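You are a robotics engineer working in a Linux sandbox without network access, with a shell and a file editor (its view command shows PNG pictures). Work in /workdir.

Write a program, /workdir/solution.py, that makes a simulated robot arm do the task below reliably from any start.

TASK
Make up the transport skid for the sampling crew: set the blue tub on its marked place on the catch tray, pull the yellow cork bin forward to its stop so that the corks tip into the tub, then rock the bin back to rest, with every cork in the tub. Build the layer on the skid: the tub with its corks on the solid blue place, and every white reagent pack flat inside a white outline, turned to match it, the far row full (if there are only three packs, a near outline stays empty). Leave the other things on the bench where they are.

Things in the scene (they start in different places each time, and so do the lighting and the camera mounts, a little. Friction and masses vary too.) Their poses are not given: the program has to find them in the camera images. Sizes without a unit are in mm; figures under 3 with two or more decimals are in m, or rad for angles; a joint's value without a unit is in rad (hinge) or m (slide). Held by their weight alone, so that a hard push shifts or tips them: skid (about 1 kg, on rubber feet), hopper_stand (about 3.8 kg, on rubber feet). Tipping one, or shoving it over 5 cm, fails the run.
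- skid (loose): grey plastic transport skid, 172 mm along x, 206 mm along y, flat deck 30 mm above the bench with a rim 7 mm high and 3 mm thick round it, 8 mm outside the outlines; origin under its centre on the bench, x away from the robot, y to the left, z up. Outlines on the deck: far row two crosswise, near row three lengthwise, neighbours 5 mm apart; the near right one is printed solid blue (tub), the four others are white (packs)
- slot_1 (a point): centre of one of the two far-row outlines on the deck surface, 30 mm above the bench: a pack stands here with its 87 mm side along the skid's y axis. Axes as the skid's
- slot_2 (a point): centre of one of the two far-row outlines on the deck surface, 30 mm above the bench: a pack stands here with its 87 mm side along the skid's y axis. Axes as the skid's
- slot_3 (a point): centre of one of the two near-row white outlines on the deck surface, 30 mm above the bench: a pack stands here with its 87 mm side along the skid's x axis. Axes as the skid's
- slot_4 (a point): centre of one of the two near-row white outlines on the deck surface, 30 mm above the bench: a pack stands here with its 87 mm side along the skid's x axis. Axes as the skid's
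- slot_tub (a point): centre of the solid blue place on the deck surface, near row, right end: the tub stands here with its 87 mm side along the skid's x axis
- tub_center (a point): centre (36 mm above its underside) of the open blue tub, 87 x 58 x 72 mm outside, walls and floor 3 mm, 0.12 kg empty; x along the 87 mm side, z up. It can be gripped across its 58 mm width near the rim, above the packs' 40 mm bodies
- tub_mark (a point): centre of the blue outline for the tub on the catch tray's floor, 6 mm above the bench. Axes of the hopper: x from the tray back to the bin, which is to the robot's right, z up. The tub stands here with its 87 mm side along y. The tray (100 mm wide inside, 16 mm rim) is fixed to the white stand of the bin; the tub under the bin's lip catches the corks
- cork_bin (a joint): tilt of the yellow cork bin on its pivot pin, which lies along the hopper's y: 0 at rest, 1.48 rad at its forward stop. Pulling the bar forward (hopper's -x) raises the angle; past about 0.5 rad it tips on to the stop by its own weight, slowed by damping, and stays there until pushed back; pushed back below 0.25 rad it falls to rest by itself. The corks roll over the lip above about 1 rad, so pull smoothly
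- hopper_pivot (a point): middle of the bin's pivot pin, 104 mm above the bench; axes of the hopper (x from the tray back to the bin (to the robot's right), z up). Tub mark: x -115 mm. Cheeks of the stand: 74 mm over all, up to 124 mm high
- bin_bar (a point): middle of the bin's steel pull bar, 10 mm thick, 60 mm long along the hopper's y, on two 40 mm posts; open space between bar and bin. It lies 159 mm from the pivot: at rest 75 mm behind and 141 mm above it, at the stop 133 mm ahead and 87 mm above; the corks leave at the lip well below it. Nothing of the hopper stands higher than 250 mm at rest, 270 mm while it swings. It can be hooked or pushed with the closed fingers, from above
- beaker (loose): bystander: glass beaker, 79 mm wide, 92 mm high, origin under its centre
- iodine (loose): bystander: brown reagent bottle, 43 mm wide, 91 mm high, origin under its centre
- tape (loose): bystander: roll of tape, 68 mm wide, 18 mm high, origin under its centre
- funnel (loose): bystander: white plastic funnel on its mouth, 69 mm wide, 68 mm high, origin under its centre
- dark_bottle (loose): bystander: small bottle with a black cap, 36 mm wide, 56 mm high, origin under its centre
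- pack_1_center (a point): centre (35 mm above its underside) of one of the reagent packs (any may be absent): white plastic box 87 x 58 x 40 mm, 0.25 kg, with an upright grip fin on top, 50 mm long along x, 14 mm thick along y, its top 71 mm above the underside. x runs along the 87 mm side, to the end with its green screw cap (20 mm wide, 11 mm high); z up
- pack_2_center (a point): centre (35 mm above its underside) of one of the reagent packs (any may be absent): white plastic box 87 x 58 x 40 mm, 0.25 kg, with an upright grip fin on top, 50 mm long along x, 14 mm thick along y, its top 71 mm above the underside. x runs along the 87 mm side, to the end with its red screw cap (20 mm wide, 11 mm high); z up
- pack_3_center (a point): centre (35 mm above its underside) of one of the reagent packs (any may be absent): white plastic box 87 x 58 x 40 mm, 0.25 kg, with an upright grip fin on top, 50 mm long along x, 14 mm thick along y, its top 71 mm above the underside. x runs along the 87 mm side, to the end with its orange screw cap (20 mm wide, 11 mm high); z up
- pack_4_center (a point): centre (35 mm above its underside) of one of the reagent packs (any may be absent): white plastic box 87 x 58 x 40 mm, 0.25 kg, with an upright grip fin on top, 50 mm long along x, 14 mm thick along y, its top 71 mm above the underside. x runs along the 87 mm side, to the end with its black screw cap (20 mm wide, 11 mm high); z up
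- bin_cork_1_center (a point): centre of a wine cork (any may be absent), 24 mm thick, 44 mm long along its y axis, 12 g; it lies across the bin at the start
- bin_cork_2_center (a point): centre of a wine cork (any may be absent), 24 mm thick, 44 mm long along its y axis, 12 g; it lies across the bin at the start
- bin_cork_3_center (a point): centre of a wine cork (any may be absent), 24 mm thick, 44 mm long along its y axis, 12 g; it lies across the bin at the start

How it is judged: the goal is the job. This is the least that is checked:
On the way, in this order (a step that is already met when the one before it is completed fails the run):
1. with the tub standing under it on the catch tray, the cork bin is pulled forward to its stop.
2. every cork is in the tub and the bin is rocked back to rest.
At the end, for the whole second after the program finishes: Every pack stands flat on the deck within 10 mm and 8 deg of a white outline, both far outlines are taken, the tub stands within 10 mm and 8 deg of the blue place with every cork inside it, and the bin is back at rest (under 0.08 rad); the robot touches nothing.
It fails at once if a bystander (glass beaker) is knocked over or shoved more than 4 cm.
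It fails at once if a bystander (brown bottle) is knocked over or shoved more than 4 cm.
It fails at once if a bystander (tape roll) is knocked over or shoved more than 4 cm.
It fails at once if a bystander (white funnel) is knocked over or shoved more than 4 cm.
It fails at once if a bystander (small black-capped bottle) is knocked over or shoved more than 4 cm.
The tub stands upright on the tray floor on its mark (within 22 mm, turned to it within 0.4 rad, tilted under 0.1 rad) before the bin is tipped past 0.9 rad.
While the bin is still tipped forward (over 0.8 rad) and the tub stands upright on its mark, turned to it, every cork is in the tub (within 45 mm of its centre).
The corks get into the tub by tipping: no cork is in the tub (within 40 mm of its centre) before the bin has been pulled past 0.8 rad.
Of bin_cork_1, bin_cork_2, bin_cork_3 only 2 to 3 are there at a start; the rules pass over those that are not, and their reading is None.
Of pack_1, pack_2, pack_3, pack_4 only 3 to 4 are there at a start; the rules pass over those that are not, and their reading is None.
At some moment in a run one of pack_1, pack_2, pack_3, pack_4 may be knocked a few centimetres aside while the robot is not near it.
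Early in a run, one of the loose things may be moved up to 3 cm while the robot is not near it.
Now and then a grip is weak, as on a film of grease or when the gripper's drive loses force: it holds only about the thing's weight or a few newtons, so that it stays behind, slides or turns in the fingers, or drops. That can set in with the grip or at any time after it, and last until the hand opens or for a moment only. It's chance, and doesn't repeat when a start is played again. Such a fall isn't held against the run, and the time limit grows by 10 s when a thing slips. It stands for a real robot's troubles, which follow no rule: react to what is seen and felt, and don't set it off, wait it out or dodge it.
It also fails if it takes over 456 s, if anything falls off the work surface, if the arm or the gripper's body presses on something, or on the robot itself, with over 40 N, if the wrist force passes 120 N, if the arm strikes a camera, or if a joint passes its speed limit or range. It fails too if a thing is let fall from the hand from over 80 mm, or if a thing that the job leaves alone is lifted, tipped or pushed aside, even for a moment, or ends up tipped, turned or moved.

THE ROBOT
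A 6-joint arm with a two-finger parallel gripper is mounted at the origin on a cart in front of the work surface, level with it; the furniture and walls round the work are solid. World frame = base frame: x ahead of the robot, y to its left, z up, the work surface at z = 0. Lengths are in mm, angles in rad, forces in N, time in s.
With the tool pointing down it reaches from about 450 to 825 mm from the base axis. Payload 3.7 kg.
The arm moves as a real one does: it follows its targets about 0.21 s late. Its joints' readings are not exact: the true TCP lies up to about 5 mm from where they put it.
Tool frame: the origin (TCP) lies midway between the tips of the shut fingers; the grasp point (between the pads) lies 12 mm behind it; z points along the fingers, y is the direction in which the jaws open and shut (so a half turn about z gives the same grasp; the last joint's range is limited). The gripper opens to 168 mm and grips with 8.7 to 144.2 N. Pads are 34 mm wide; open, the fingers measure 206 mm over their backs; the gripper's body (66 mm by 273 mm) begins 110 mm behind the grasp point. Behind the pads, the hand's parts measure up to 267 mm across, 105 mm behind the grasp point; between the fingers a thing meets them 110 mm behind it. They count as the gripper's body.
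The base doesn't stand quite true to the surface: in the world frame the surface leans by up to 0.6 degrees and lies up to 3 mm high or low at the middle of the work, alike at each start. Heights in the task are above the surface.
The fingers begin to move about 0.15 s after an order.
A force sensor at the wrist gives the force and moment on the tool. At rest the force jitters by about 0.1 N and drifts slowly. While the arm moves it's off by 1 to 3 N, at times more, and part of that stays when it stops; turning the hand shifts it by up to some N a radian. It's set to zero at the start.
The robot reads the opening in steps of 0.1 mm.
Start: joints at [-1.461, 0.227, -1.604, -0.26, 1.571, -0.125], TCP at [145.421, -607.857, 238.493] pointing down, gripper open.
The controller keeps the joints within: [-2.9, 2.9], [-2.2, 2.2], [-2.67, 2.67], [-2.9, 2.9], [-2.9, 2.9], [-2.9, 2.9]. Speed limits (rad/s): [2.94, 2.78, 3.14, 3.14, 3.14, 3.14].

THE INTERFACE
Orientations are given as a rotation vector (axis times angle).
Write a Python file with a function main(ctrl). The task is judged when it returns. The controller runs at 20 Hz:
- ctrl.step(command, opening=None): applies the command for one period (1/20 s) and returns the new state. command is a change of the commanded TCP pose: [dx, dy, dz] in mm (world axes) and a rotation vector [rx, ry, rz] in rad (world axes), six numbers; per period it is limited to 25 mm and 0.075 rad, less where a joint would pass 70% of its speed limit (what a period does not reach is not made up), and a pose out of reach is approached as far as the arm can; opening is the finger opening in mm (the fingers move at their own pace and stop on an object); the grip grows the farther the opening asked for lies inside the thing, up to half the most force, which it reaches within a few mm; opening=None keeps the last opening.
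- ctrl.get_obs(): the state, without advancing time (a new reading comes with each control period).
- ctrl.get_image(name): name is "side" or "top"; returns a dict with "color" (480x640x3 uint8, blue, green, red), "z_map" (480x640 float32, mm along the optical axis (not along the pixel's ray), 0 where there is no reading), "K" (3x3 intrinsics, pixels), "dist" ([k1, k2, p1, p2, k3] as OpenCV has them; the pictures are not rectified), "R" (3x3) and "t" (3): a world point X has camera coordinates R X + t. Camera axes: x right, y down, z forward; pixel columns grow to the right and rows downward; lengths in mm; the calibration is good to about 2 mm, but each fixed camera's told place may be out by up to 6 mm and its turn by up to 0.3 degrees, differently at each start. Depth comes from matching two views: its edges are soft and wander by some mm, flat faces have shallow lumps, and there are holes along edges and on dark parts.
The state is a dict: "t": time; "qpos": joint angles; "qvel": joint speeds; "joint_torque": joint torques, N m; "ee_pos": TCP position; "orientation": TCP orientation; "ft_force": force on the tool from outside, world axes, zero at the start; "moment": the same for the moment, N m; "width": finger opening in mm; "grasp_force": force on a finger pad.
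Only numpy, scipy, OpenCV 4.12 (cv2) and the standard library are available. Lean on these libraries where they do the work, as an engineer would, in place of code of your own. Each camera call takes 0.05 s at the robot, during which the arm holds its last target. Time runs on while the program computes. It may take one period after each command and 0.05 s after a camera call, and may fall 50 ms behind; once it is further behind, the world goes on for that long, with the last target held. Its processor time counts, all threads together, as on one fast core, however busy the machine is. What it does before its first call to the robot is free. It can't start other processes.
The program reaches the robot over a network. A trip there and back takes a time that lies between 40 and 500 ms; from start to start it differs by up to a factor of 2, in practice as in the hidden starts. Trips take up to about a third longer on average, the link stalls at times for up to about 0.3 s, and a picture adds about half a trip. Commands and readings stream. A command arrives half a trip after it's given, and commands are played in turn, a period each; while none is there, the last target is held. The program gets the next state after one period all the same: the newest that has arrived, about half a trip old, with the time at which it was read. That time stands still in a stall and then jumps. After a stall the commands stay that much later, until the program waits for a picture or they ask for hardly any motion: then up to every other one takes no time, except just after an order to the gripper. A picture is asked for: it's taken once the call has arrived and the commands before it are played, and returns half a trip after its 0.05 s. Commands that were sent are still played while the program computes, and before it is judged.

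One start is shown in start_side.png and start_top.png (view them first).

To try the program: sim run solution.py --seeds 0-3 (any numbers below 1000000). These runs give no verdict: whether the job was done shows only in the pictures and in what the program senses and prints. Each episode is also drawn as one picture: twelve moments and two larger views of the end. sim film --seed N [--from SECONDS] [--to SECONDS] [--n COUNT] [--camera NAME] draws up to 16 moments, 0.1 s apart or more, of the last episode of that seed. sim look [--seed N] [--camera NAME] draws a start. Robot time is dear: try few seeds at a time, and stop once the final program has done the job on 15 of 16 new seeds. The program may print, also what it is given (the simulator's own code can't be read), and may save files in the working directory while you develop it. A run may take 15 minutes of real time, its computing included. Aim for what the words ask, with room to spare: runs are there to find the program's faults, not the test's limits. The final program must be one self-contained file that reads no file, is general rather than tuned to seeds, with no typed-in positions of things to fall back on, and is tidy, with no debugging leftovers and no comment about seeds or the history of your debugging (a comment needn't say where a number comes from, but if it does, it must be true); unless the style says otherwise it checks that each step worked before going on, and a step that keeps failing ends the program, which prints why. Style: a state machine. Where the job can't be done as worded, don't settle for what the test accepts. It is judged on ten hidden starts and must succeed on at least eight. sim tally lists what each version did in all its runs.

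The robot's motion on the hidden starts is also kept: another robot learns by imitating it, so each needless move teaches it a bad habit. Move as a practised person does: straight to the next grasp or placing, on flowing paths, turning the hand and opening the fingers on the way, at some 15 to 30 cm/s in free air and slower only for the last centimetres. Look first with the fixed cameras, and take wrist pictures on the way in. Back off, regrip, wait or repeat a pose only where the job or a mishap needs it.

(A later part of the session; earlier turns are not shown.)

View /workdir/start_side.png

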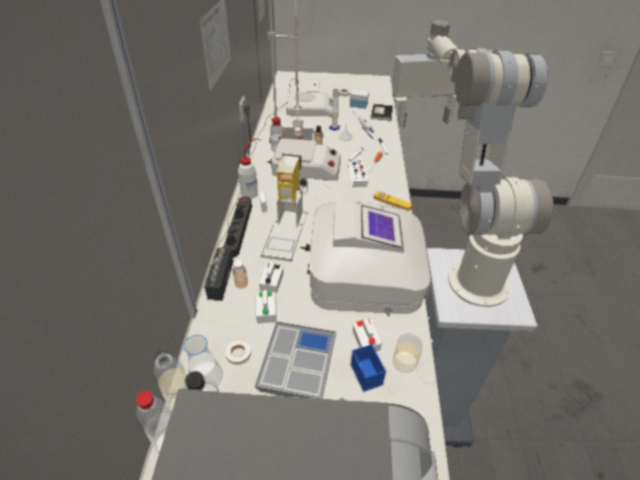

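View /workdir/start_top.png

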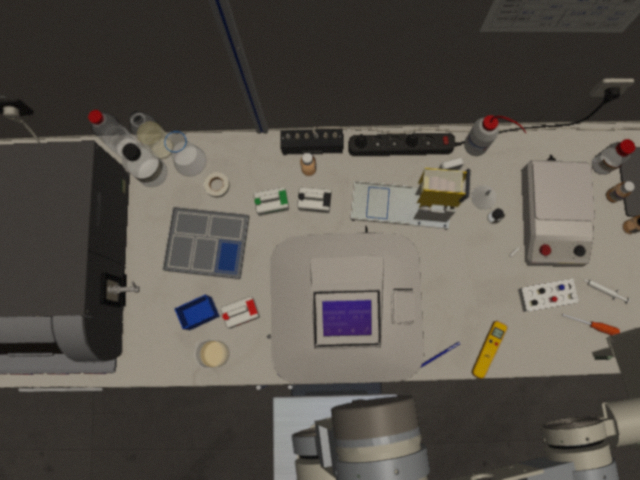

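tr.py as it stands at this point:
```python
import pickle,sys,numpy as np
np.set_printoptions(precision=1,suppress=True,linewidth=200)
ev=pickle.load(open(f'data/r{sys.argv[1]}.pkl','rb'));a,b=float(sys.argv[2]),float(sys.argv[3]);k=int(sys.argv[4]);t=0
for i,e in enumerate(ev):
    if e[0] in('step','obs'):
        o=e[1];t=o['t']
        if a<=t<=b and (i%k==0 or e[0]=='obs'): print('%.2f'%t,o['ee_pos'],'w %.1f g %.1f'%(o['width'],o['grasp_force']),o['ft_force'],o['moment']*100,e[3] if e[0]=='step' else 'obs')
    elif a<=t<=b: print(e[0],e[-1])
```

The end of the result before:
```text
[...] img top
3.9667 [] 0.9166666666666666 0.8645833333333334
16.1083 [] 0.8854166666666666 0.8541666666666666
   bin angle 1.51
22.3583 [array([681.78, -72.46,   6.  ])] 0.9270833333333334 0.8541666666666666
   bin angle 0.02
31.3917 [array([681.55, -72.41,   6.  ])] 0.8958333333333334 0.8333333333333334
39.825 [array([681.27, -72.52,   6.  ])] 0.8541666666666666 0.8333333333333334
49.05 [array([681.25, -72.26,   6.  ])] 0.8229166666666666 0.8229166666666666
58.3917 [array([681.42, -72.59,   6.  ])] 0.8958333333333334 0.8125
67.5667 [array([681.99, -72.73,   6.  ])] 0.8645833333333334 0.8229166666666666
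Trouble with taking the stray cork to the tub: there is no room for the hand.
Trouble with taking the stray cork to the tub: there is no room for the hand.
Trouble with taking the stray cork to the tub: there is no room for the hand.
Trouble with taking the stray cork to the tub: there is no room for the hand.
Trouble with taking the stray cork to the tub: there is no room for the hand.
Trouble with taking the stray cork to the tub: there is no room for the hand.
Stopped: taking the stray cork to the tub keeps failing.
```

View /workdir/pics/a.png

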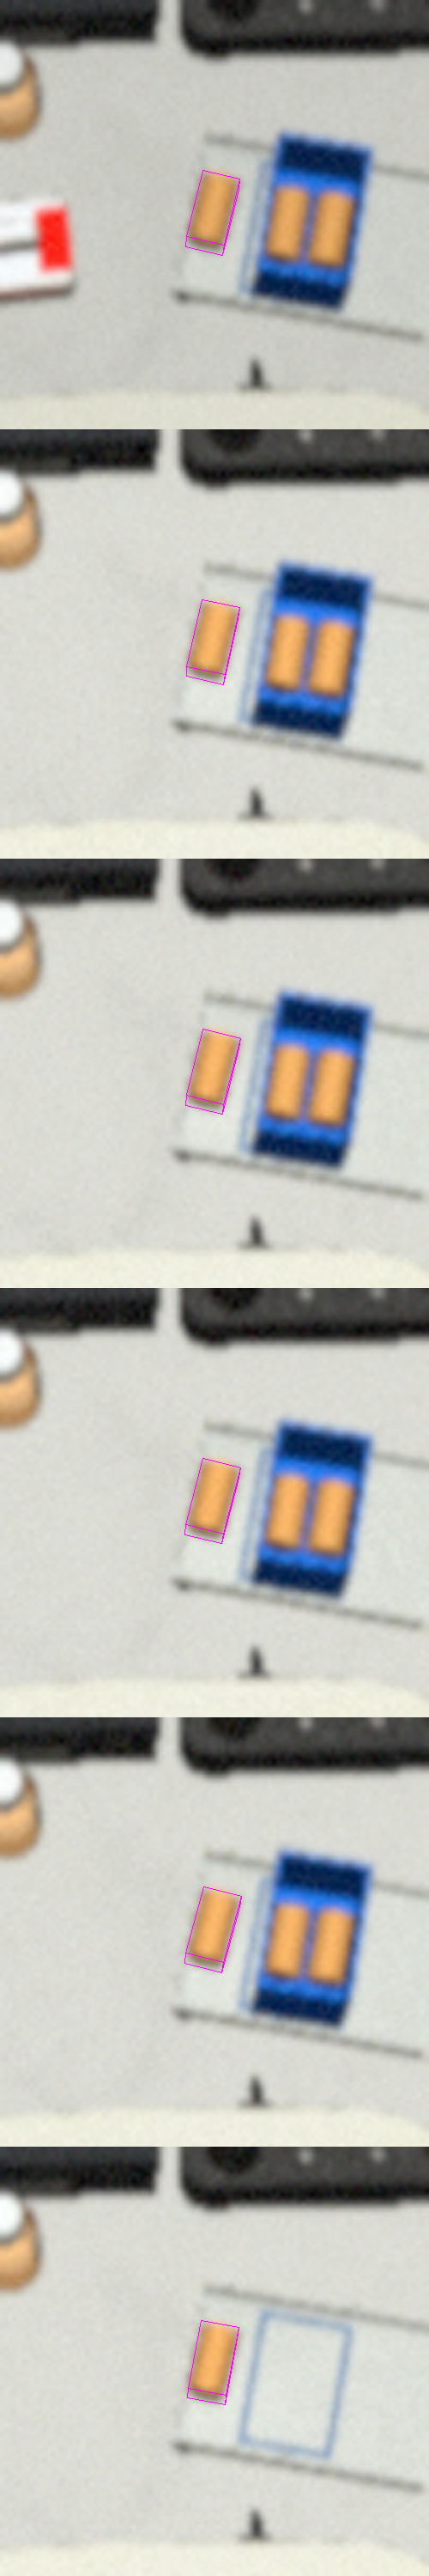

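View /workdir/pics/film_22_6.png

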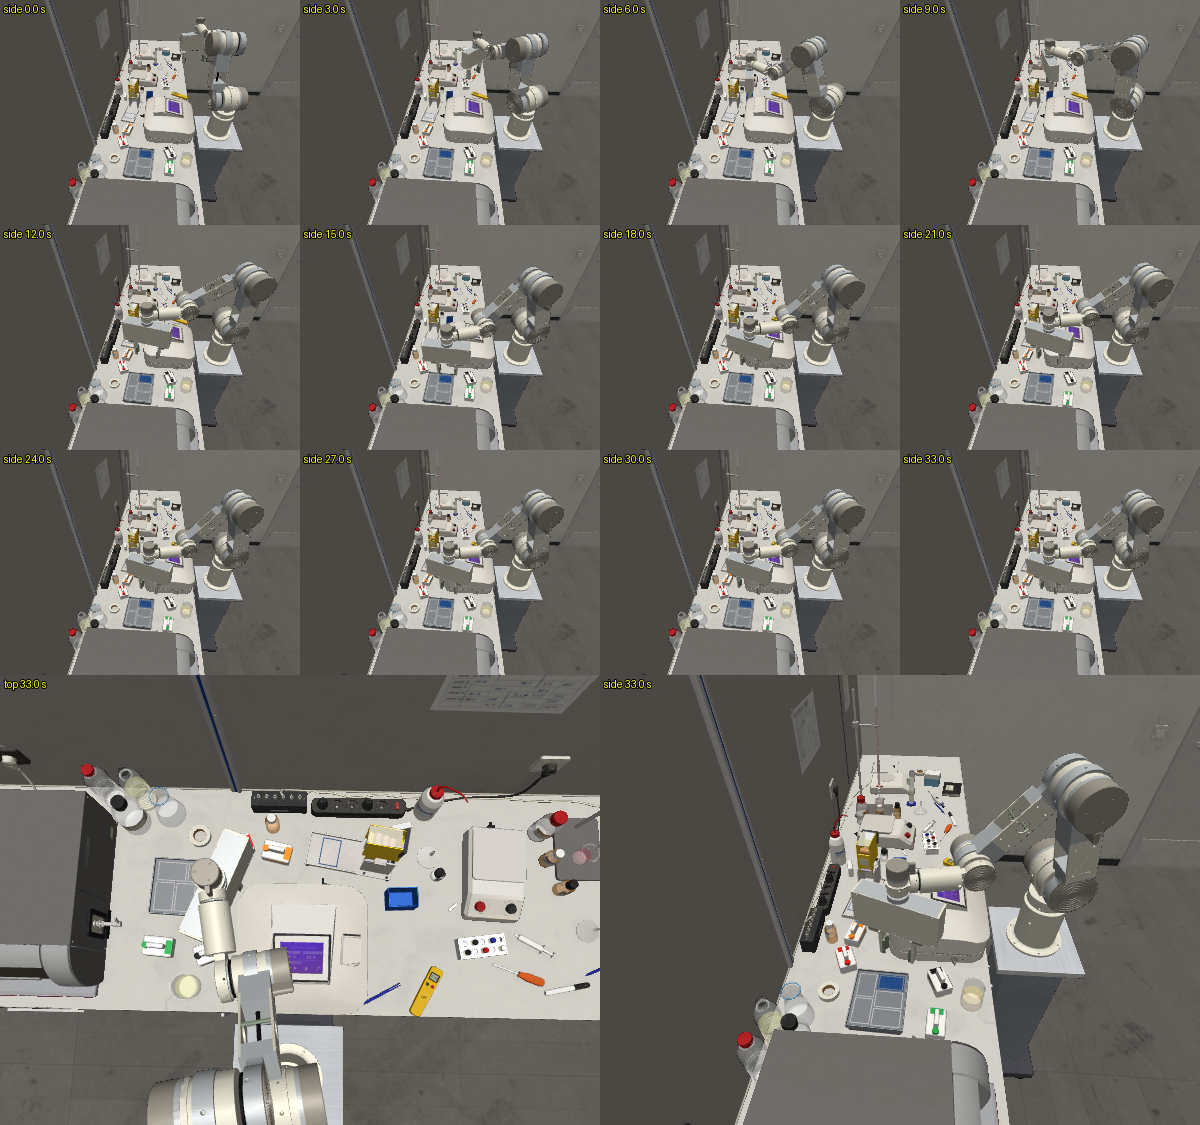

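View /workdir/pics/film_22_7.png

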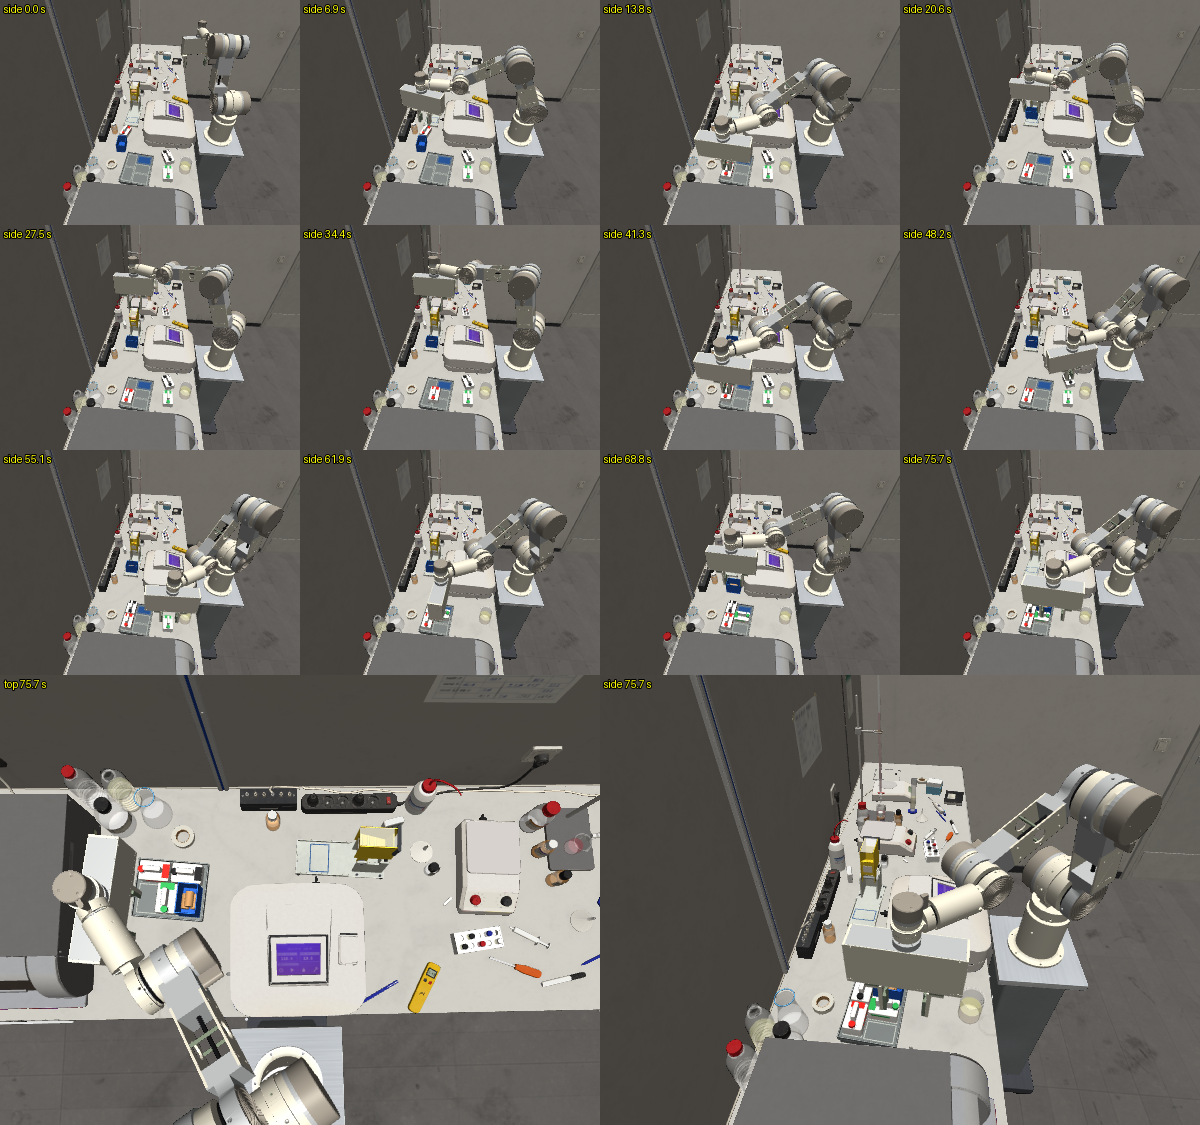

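```bash
cd /workdir; python3 tr.py 4 17 20.2 3; sim film --seed 4 --from 18.3 --to 19.8 --n 16 --camera side; sim film --seed 4 --from 18.8 --to 19.1 --n 4 --camera side; python3 -c "
import cv2,glob,os
for f in sorted(glob.glob('pics/film*'),key=os.path.getmtime)[-2:]: print(f,cv2.imread(f).shape)"
```

```text
17.09 [ 630.3 -311.6  239.6] w 68.8 g 35.7 [ 7.1 -4.1  2. ] [-139.  -195.1    5.2] 68.0
17.24 [ 632.2 -302.9  243.4] w 68.8 g 35.6 [ 5.3 -3.4  0.3] [-105.9 -117.     1.6] 68.0
17.36 [ 634.4 -293.3  247. ] w 68.8 g 35.6 [ 2.2 -2.9  2.2] [-96.5 -28.1   2.1] 68.0
17.53 [ 638.8 -273.8  251.9] w 68.8 g 35.8 [-1.5 -0.7  2. ] [-63.1  64.4   1.4] 68.0
17.68 [ 643.1 -254.5  254.3] w 68.8 g 36.1 [-2.9 -1.   3.9] [-44.5 128.4   3.5] 68.0
17.81 [ 646.9 -237.1  254.3] w 68.9 g 36.5 [-4.9 -0.3  6. ] [-17.9 173.1   5.8] 68.0
17.99 [ 652.6 -211.1  250.5] w 68.9 g 37.5 [-4.4  1.1  3.8] [ -0.2 166.9   5. ] 68.0
18.13 [ 656.8 -191.4  244.5] w 68.9 g 38.6 [-3.2  0.9  3.3] [-10.5 127.4   4.8] 68.0
18.24 [ 659.7 -177.5  238.6] w 68.9 g 39.4 [-0.8 -2.7 -3.3] [-89.6  77.5   4.9] 68.0
18.43 [ 664.5 -156.1  225.9] w 68.9 g 40.7 [-3.5  0.7  0.7] [-19.9 111.9   3.1] 68.0
18.56 [ 667.1 -144.4  216.5] w 69.1 g 42.1 [-2.3  0.5 -0.3] [-28.7  69.7   0.3] 68.0
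18.73 [ 669.9 -131.8  204.3] w 69.1 g 44.9 [ 0.1 -1.4 -0.5] [-57.8  24.8  18.8] 68.0
18.89 [ 671.7 -123.8  195.1] w 69.1 g 47.5 [-0.3 -0.7  3.1] [-61.4  61.1  -8.6] 68.0
img side
19.52 [ 673.6 -116.9  185.8] w 69.1 g 48.0 [-13.3   0.8  23.8] [-12.5 521.3 -10.9] obs
state rock_back
19.75 [ 673.6 -116.9  185.7] w 69.1 g 48.0 [-13.4   1.   24.3] [-12.1 531.4  -9.6] 68.0
19.88 [ 673.6 -116.9  185.7] w 69.1 g 48.0 [-13.5   0.9  24.3] [-10.3 532.4 -11. ] 68.0
20.03 [ 673.6 -116.9  185.8] w 69.1 g 48.0 [-13.5   0.9  24.3] [-11.1 533.6 -10.4] 68.0
20.19 [ 673.4 -116.9  185.9] w 69.1 g 48.1 [-3.8  1.   9.6] [-32.8 176.8  -5.7] 68.0
picture: /workdir/pics/part_0_4.png
picture: /workdir/pics/part_1_4.png
pics/film_22_6.png (1125, 1200, 3)
pics/film_22_7.png (1125, 1200, 3)
```

```bash
cd /workdir; python3 -c "
import cv2,numpy as np
a=cv2.imread('pics/part_0_4.png');print(a.shape,cv2.imread('pics/part_1_4.png').shape)
h,w=a.shape[0]//4,a.shape[1]//4
T=[a[i*h:(i+1)*h,j*w:(j+1)*w][int(h*.36):int(h*.58),int(w*.36):int(w*.52)] for i in range(4) for j in range(4)]
T=[cv2.resize(t,(400,400),interpolation=cv2.INTER_CUBIC) for t in T]
cv2.imwrite('pics/a.png',np.vstack([np.hstack(T[i:i+4]) for i in range(0,16,4)]))"
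```

View /workdir/pics/a.png

```text
(900, 1200, 3) (900, 1200, 3)
```

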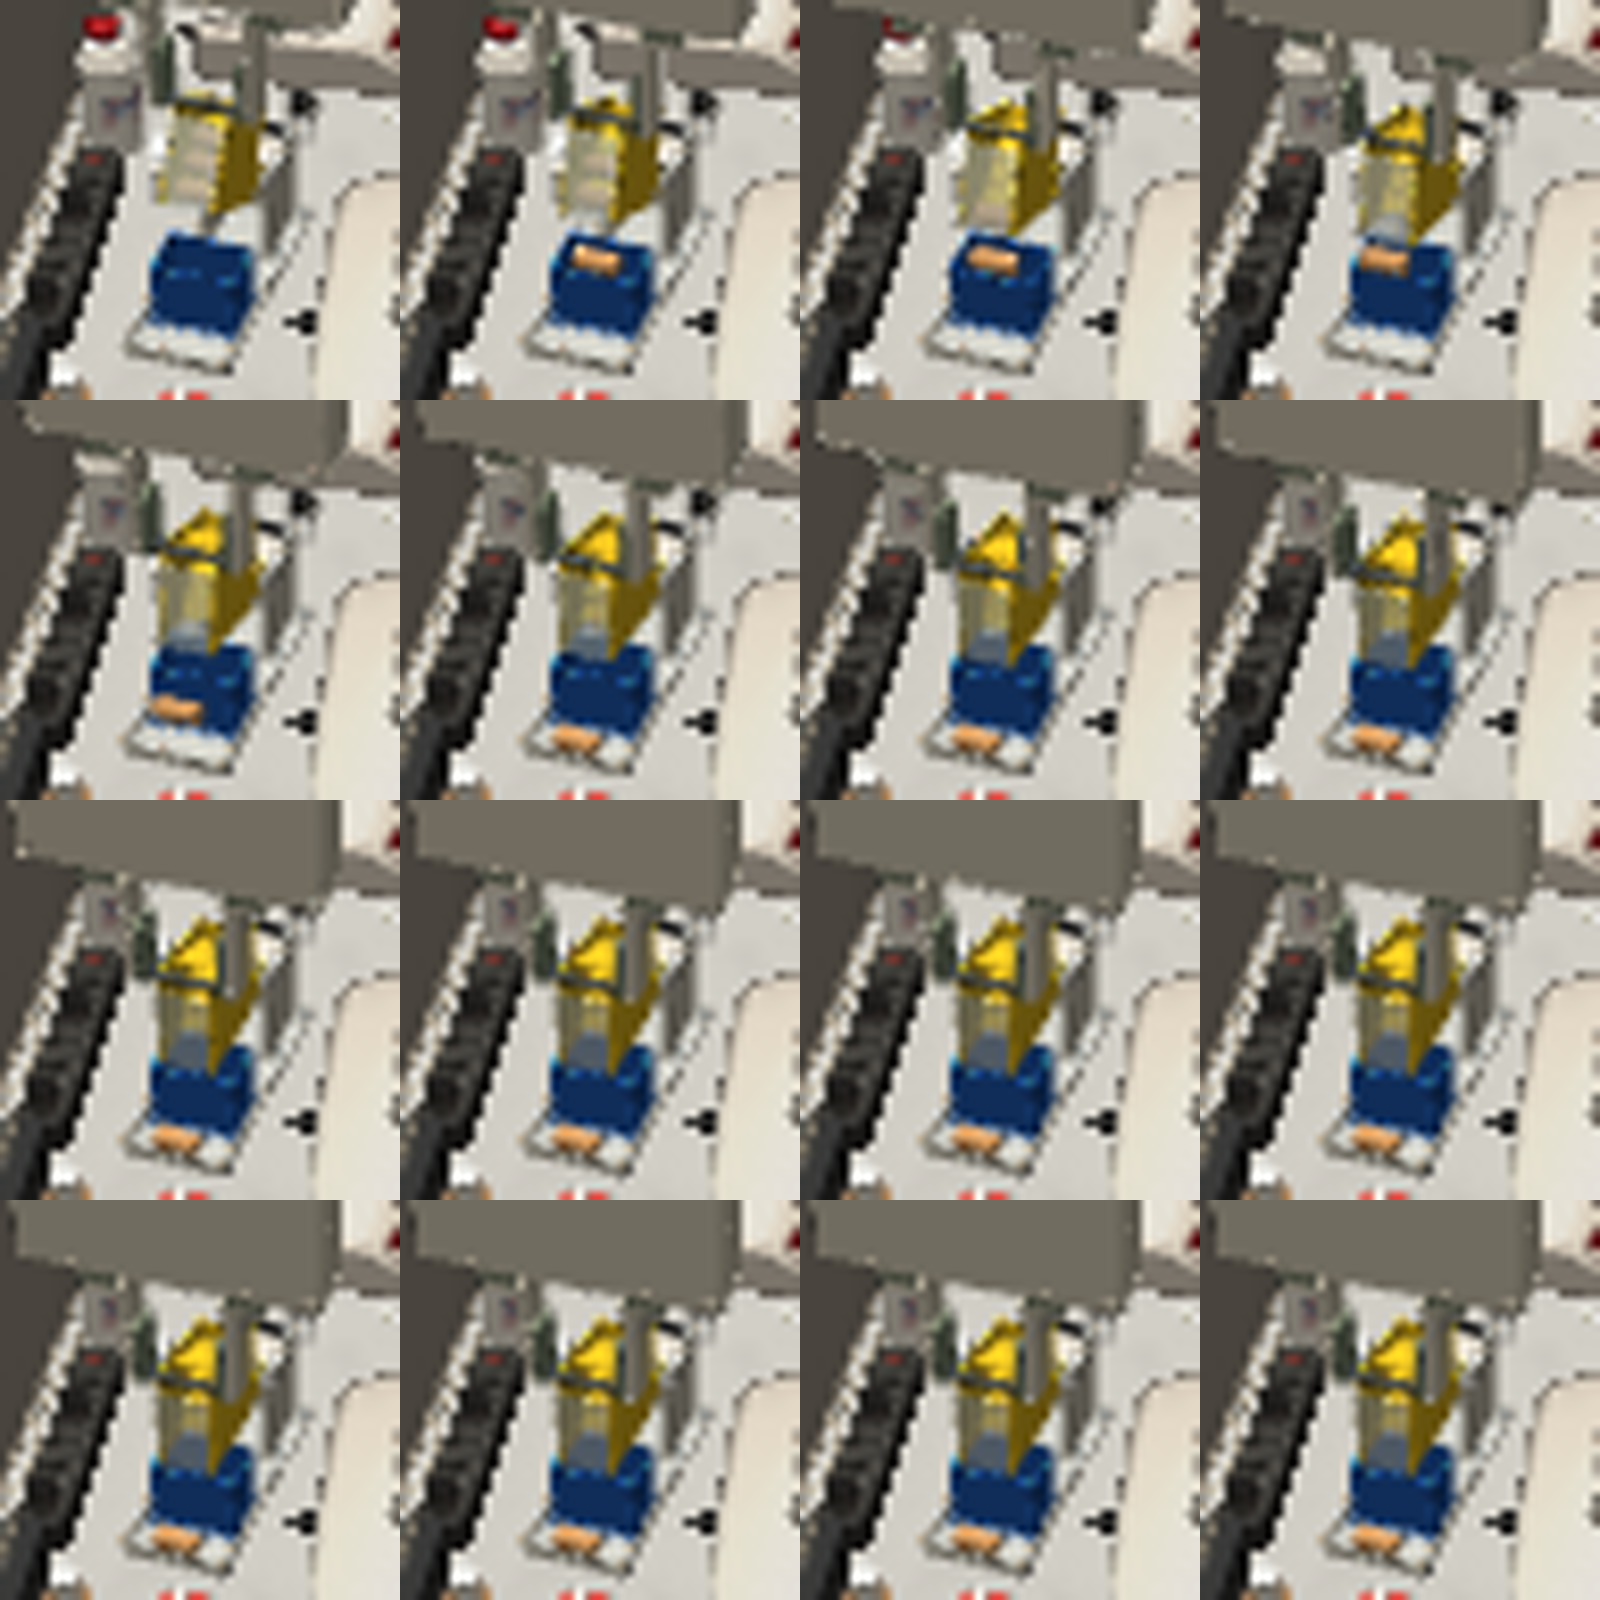

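```bash
cd /workdir; python3 replay.py 4 tub| grep '|' | sed 's/taking the//' | cut -c1-140 | head -6; for s in 5 7; do python3 replay.py $s | grep '|' | sed 's/taking the//' | cut -c1-240 ; done; python3 tr.py 4 6 14 6
```

View /workdir/pics/a.png

```text
4.0  tub to the tray ['top'] ski* 558.5 320.4 -8.8 | hop* 669.4 -126.0 -102.0 | tub* 523.5 -322.4 89.7 | gre* 367.5 230.1 74.1 | red* 658.9 
11.3  tub to the tray ['side'] ski* 558.5 321.9 -8.8 | hop? 669.4 -126.0 -102.0 | tub? 669.4 -126.0 168.0 | gre* 367.4 232.7 74.4 | red* 658
16.1 tipping the bin ['top'] ski* 559.1 321.7 -8.8 | hop? 669.4 -126.0 -102.0 | tub* 666.7 -131.6 168.4 | gre* 368.1 231.5 74.1 | red* 659.4
19.5 tipping the bin ['side'] ski* 558.6 322.4 -8.8 | hop? 669.4 -126.0 -102.0 | tub? 666.7 -131.6 168.4 | gre* 367.5 233.2 74.3 | red* 659.
22.4 tipping the bin ['top'] ski* 559.1 321.9 -8.8 | hop? 669.4 -126.0 -102.0 | tub* 667.0 -131.4 168.4 | gre* 367.9 231.6 74.0 | red* 659.4
25.9  red pack to the skid ['side'] ski* 558.6 322.6 -8.8 | hop? 669.4 -126.0 -102.0 | tub? 667.0 -131.4 168.4 | gre* 367.5 233.5 74.4 | red
4.6  orange pack to the skid ['top'] ski* 555.6 332.4 -4.5 | hop* 662.6 -124.4 -103.6 | tub* 655.3 178.4 -68.8 | gre* 371.1 233.4 62.8 | red* 361.1 349.3 86.2 | ora* 528.5 -339.7 80.3 | bla* 656.7 41.3 107.7
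13.1  orange pack to the skid ['top'] ski? 555.6 332.4 -4.5 | hop* 664.3 -124.8 -103.6 | tub* 657.1 177.9 -68.8 | gre? 371.1 233.4 62.8 | red* 361.1 349.3 86.2 | ora? 605.1 374.6 85.5 | bla* 658.5 40.9 107.8
21.7  tub to the tray ['side'] ski* 557.5 330.9 -4.5 | hop? 664.3 -124.8 -103.6 | tub? 664.3 -124.8 -13.6 | gre* 374.4 232.9 63.4 | red* 363.8 348.6 86.2 | ora* 603.2 372.4 86.4 | bla* 658.2 40.1 106.6
26.5 tipping the bin ['top'] ski* 557.7 332.1 -4.5 | hop? 664.3 -124.8 -103.6 | tub* 664.0 -123.0 -13.6 | gre* 373.1 233.1 62.5 | red* 363.0 348.9 86.3 | ora* 603.6 373.3 85.7 | bla* 658.6 41.0 107.6
29.9 tipping the bin ['side'] ski* 557.6 331.0 -4.5 | hop? 664.3 -124.8 -103.6 | tub? 664.0 -123.0 -13.6 | gre* 374.4 232.9 63.2 | red* 363.7 348.7 86.1 | ora* 603.3 372.7 86.4 | bla* 658.3 39.9 106.7
32.7 tipping the bin ['top'] ski* 557.7 332.2 -4.5 | hop? 664.3 -124.8 -103.6 | tub* 663.9 -123.0 -13.7 | gre* 373.0 233.2 62.4 | red* 363.0 349.0 86.2 | ora* 603.5 373.4 85.7 | bla* 658.5 41.1 107.7
36.1  black pack to the skid ['side'] ski* 557.3 331.2 -4.5 | hop? 664.3 -124.8 -103.6 | tub* 663.9 -123.0 -13.7 | gre* 374.2 233.1 63.2 | red* 363.5 348.9 86.1 | ora* 603.0 372.9 86.4 | bla* 657.9 40.6 106.6
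40.1  black pack to the skid ['top'] ski* 557.5 332.3 -4.5 | hop? 664.3 -124.8 -103.6 | tub* 663.5 -122.9 -13.7 | gre* 372.9 233.3 62.5 | red* 362.8 349.2 86.2 | ora* 603.3 373.6 85.7 | bla* 655.3 40.8 107.1
45.8  black pack to the skid ['top'] ski? 557.5 332.3 -4.5 | hop? 664.3 -124.8 -103.6 | tub* 663.6 -122.9 -13.8 | gre? 372.9 233.3 62.5 | red* 362.8 349.3 86.2 | ora* 603.3 373.6 85.7 | bla? 599.7 282.3 85.5
49.6  green pack to the skid ['side'] ski* 557.5 332.3 -4.5 | hop? 664.3 -124.8 -103.6 | tub* 663.6 -122.9 -13.8 | gre* 374.2 233.8 63.0 | red* 363.6 349.5 86.0 | ora* 603.2 372.9 86.5 | bla* 599.7 282.3 85.5
54.8  green pack to the skid ['top'] ski? 557.5 332.3 -4.5 | hop? 664.3 -124.8 -103.6 | tub* 663.9 -123.1 -13.7 | gre? 527.5 397.8 -4.5 | red? 363.6 349.5 86.0 | ora? 603.2 372.9 86.5 | bla* 599.7 282.3 85.5
59.1  red pack to the skid ['side'] ski* 557.5 332.3 -4.5 | hop? 664.3 -124.8 -103.6 | tub* 663.9 -123.1 -13.7 | gre* 526.1 397.0 -4.2 | red* 364.2 349.7 86.1 | ora* 603.6 373.2 86.6 | bla* 605.6 272.7 84.4
61.8  black pack to the skid ['side'] ski* 557.5 332.3 -4.5 | hop? 664.3 -124.8 -103.6 | tub? 663.9 -123.1 -13.7 | gre* 525.6 397.2 -4.2 | red* 364.0 349.8 85.7 | ora* 603.3 373.3 86.5 | bla* 605.6 272.7 84.4
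67.5  red pack to the skid ['side'] ski* 557.5 332.3 -4.5 | hop? 664.3 -124.8 -103.6 | tub* 663.9 -123.1 -13.7 | gre* 525.5 397.3 -4.2 | red* 363.8 349.9 85.6 | ora* 603.1 373.4 86.6 | bla* 599.6 281.8 85.5
72.9  red pack to the skid ['top'] ski? 557.5 332.3 -4.5 | hop? 664.3 -124.8 -103.6 | tub* 663.7 -123.2 -13.6 | gre? 525.5 397.3 -4.2 | red? 523.5 334.5 175.5 | ora? 603.1 373.4 86.6 | bla? 599.6 281.8 85.5
82.2  tub to the skid ['top'] ski? 557.5 332.3 -4.5 | hop* 664.2 -125.0 -103.8 | tub? 521.1 272.0 -4.5 | gre? 525.5 397.3 -4.2 | red? 523.5 334.5 175.5 | ora? 603.1 373.4 86.6 | bla? 599.6 281.8 85.5
85.8 checking the layer ['top'] ski? 557.5 332.3 -4.5 | hop* 664.2 -124.9 -103.7 | tub* 521.3 272.6 -4.3 | gre* 525.0 397.7 -4.2 | red* 523.5 334.5 175.5 | ora* 603.1 373.4 86.6 | bla* 599.6 281.8 85.5
6.5  red pack to the skid ['side'] ski* 551.5 335.1 -5.7 | hop* 647.3 -105.3 -93.6 | tub* 678.0 161.1 90.6 | gre* 365.9 351.1 90.2 | red* 673.0 37.5 72.7 | bla* 365.7 234.6 110.7
12.6  red pack to the skid ['top'] ski? 551.5 335.1 -5.7 | hop* 649.7 -105.5 -93.7 | tub* 680.7 160.9 90.4 | gre? 365.9 351.1 90.2 | red? 601.8 376.3 84.3 | bla? 365.7 234.6 110.7
21.1  tub to the tray ['side'] ski* 552.8 334.2 -5.6 | hop? 649.7 -105.5 -93.7 | tub? 649.7 -105.5 176.3 | gre* 367.3 350.3 90.3 | red* 601.4 375.7 85.4 | bla* 367.0 233.7 110.7
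26.1 tipping the bin ['top'] ski* 552.7 334.4 -5.5 | hop? 649.7 -105.5 -93.7 | tub* 649.9 -104.1 176.8 | gre* 366.7 349.4 90.6 | red* 601.0 375.1 84.3 | bla* 367.0 233.0 111.9
29.6 tipping the bin ['side'] ski* 552.9 334.2 -5.6 | hop? 649.7 -105.5 -93.7 | tub? 649.9 -104.1 176.8 | gre* 367.3 350.2 90.1 | red* 601.4 375.5 85.5 | bla* 367.0 233.8 110.6
32.6 tipping the bin ['top'] ski* 552.7 334.3 -5.6 | hop? 649.7 -105.5 -93.7 | tub* 649.9 -104.0 176.6 | gre* 366.6 349.2 90.7 | red* 564.7 357.7 86.7 | bla* 366.9 232.9 111.9
37.2  red pack to the skid ['side'] ski* 552.7 334.3 -5.6 | hop? 649.7 -105.5 -93.7 | tub? 649.9 -104.0 176.6 | gre* 366.8 350.8 90.1 | red* 564.6 359.0 87.3 | bla* 366.5 234.1 110.6
41.2  red pack to the skid ['top'] ski? 552.7 334.3 -5.6 | hop? 649.7 -105.5 -93.7 | tub* 649.7 -104.0 176.7 | gre* 366.8 350.8 90.1 | red? 602.9 375.6 84.4 | bla? 366.5 234.1 110.6
45.4  black pack to the skid ['side'] ski* 552.7 334.1 -5.7 | hop? 649.7 -105.5 -93.7 | tub* 649.7 -104.0 176.7 | gre* 367.1 350.5 90.2 | red* 602.3 374.8 85.5 | bla* 366.5 234.1 110.6
50.7  black pack to the skid ['top'] ski? 552.7 334.1 -5.7 | hop? 649.7 -105.5 -93.7 | tub* 649.8 -104.2 176.7 | gre* 366.7 348.8 90.5 | red? 602.3 374.8 85.5 | bla? 593.9 283.3 84.3
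54.8  green pack to the skid ['side'] ski* 552.7 334.1 -5.7 | hop? 649.7 -105.5 -93.7 | tub* 649.8 -104.2 176.7 | gre* 367.1 350.6 90.2 | red* 602.3 374.6 85.7 | bla* 593.9 283.3 84.3
61.0  green pack to the skid ['top'] ski? 552.7 334.1 -5.7 | hop? 649.7 -105.5 -93.7 | tub* 649.4 -104.3 176.6 | gre? 521.4 337.3 174.3 | red? 602.3 374.6 85.7 | bla? 593.9 283.3 84.3
70.3  tub to the skid ['top'] ski? 552.7 334.1 -5.7 | hop* 649.7 -106.3 -93.8 | tub? 515.2 274.6 174.3 | gre? 521.4 337.3 174.3 | red? 602.3 374.6 85.7 | bla? 593.9 283.3 84.3
73.9 checking the layer ['top'] ski? 552.7 334.1 -5.7 | hop* 649.9 -106.2 -93.8 | tub* 515.4 273.8 174.4 | gre* 521.4 337.3 174.3 | red* 602.4 373.5 84.7 | bla* 593.7 280.6 84.3
6.18 [ 522.  -323.6   59.3] w 122.9 g 0.0 [ 0.6 -0.2 -0.6] [-0.5 -2.2 -0.3] 84.0
6.47 [ 522.6 -322.9   50.1] w 122.9 g 0.0 [ 0.6 -0.4 -0.3] [ 0.2 -1.8  0.3] 84.0
state check_grip
6.72 [ 523.  -322.8   49.7] w 93.3 g 0.5 [1.5 1.4 0.5] [ 36.2 -14.6  -0.8] 84.0
state carry
6.97 [ 523.  -322.8   49.6] w 86.7 g 72.1 [-3.   3.   8.9] [112.5 109.6   2.2] 84.0
7.28 [ 523.  -322.8   49.6] w 86.7 g 72.1 [-2.9  3.   8.8] [113.  109.2   0.8] 84.0
7.59 [ 521.4 -321.6   50.5] w 86.7 g 72.1 [ 0.1 -0.1 -2.3] [2.6 0.4 1.1] 84.0
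7.87 [ 522.7 -322.7   74.7] w 86.7 g 72.1 [ 1.9  0.1 -0.3] [-0.  -5.2  0.6] 84.0
8.18 [ 521.2 -314.9  110.3] w 86.7 g 72.1 [ 0.9 -2.4 -2.5] [-9.7 -4.7 -0.6] 84.0
8.44 [ 521.  -291.3  159.9] w 86.7 g 72.1 [-0.4 -0.5 -1.5] [-4.6 -3.3  0. ] 84.0
8.78 [ 525.9 -247.3  237.4] w 86.7 g 72.1 [ 1.6  1.  -0.4] [ 0.3 -0.3  1.2] 84.0
9.09 [ 542.8 -204.7  302.1] w 86.7 g 72.1 [ 0.4 -0.7  1.4] [1.1 5.2 1.1] 84.0
9.38 [ 577.2 -166.6  323.1] w 86.7 g 72.1 [1.3 1.1 1. ] [10.2 -0.   2. ] 84.0
9.69 [ 616.9 -142.2  285.1] w 86.7 g 72.1 [2.  0.1 1. ] [ 7.9 -9.8  2.3] 84.0
9.98 [ 637.8 -135.   213. ] w 86.7 g 72.1 [ 0.7 -1.3  0.1] [ 4.4 -4.6  0.7] 84.0
10.28 [ 655.6 -130.   143.5] w 86.7 g 72.1 [ 1.6  0.6 -2.8] [ 4.4 -8.3  1.3] 84.0
10.58 [ 665.8 -127.5  104.4] w 86.7 g 72.1 [ 1.5  0.3 -2.6] [ 4.9 -7.3  1.3] 84.0
img side
11.27 [ 668.4 -126.8   94.2] w 86.7 g 72.1 [ 1.2  0.6 -1. ] [ 4.1 -4.8  1.6] obs
state set_down
11.42 [ 668.3 -126.7   93.9] w 86.7 g 72.1 [ 0.9  0.6 -1.1] [ 4.3 -3.7  1.2] 84.0
11.73 [ 668.3 -126.6   93.7] w 86.7 g 72.1 [ 1.2  0.6 -1. ] [ 4.  -4.5  1.5] 84.0
12.03 [ 668.7 -126.7   91.8] w 86.7 g 72.1 [ 1.3  0.1 -0.5] [ 2.3 -3.8  1.8] 86.42399999999999
12.32 [ 668.9 -126.5   75.8] w 86.9 g 21.7 [ 1.1  1.1 -0.3] [ 2.7 -3.3  1.7] 86.42399999999999
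state choose
state take_bar
12.53 [ 669.  -126.4   62.7] w 86.9 g 21.7 [ 1.3 -0.1 -1.7] [ 2.4 -4.7  1.5] 101.0
12.84 [ 669.9 -126.7   57.7] w 86.9 g 21.7 [ 1.3  0.4 -0.9] [ 3.4 -4.8  1.2] 101.0
13.14 [ 668.5 -126.6   58.4] w 100.9 g 0.0 [ 1.   0.6 -1.7] [3.5 0.2 1.9] 100.0
13.44 [ 669.9 -127.5   86.8] w 101.0 g 0.0 [1.9 1.1 1. ] [ 4.5 -4.9  0.9] 100.0
13.72 [ 667.7 -135.1  123.7] w 100.0 g 0.0 [ 0.8  1.  -1.3] [ 8.6 -4.1  1.7] 100.0
```

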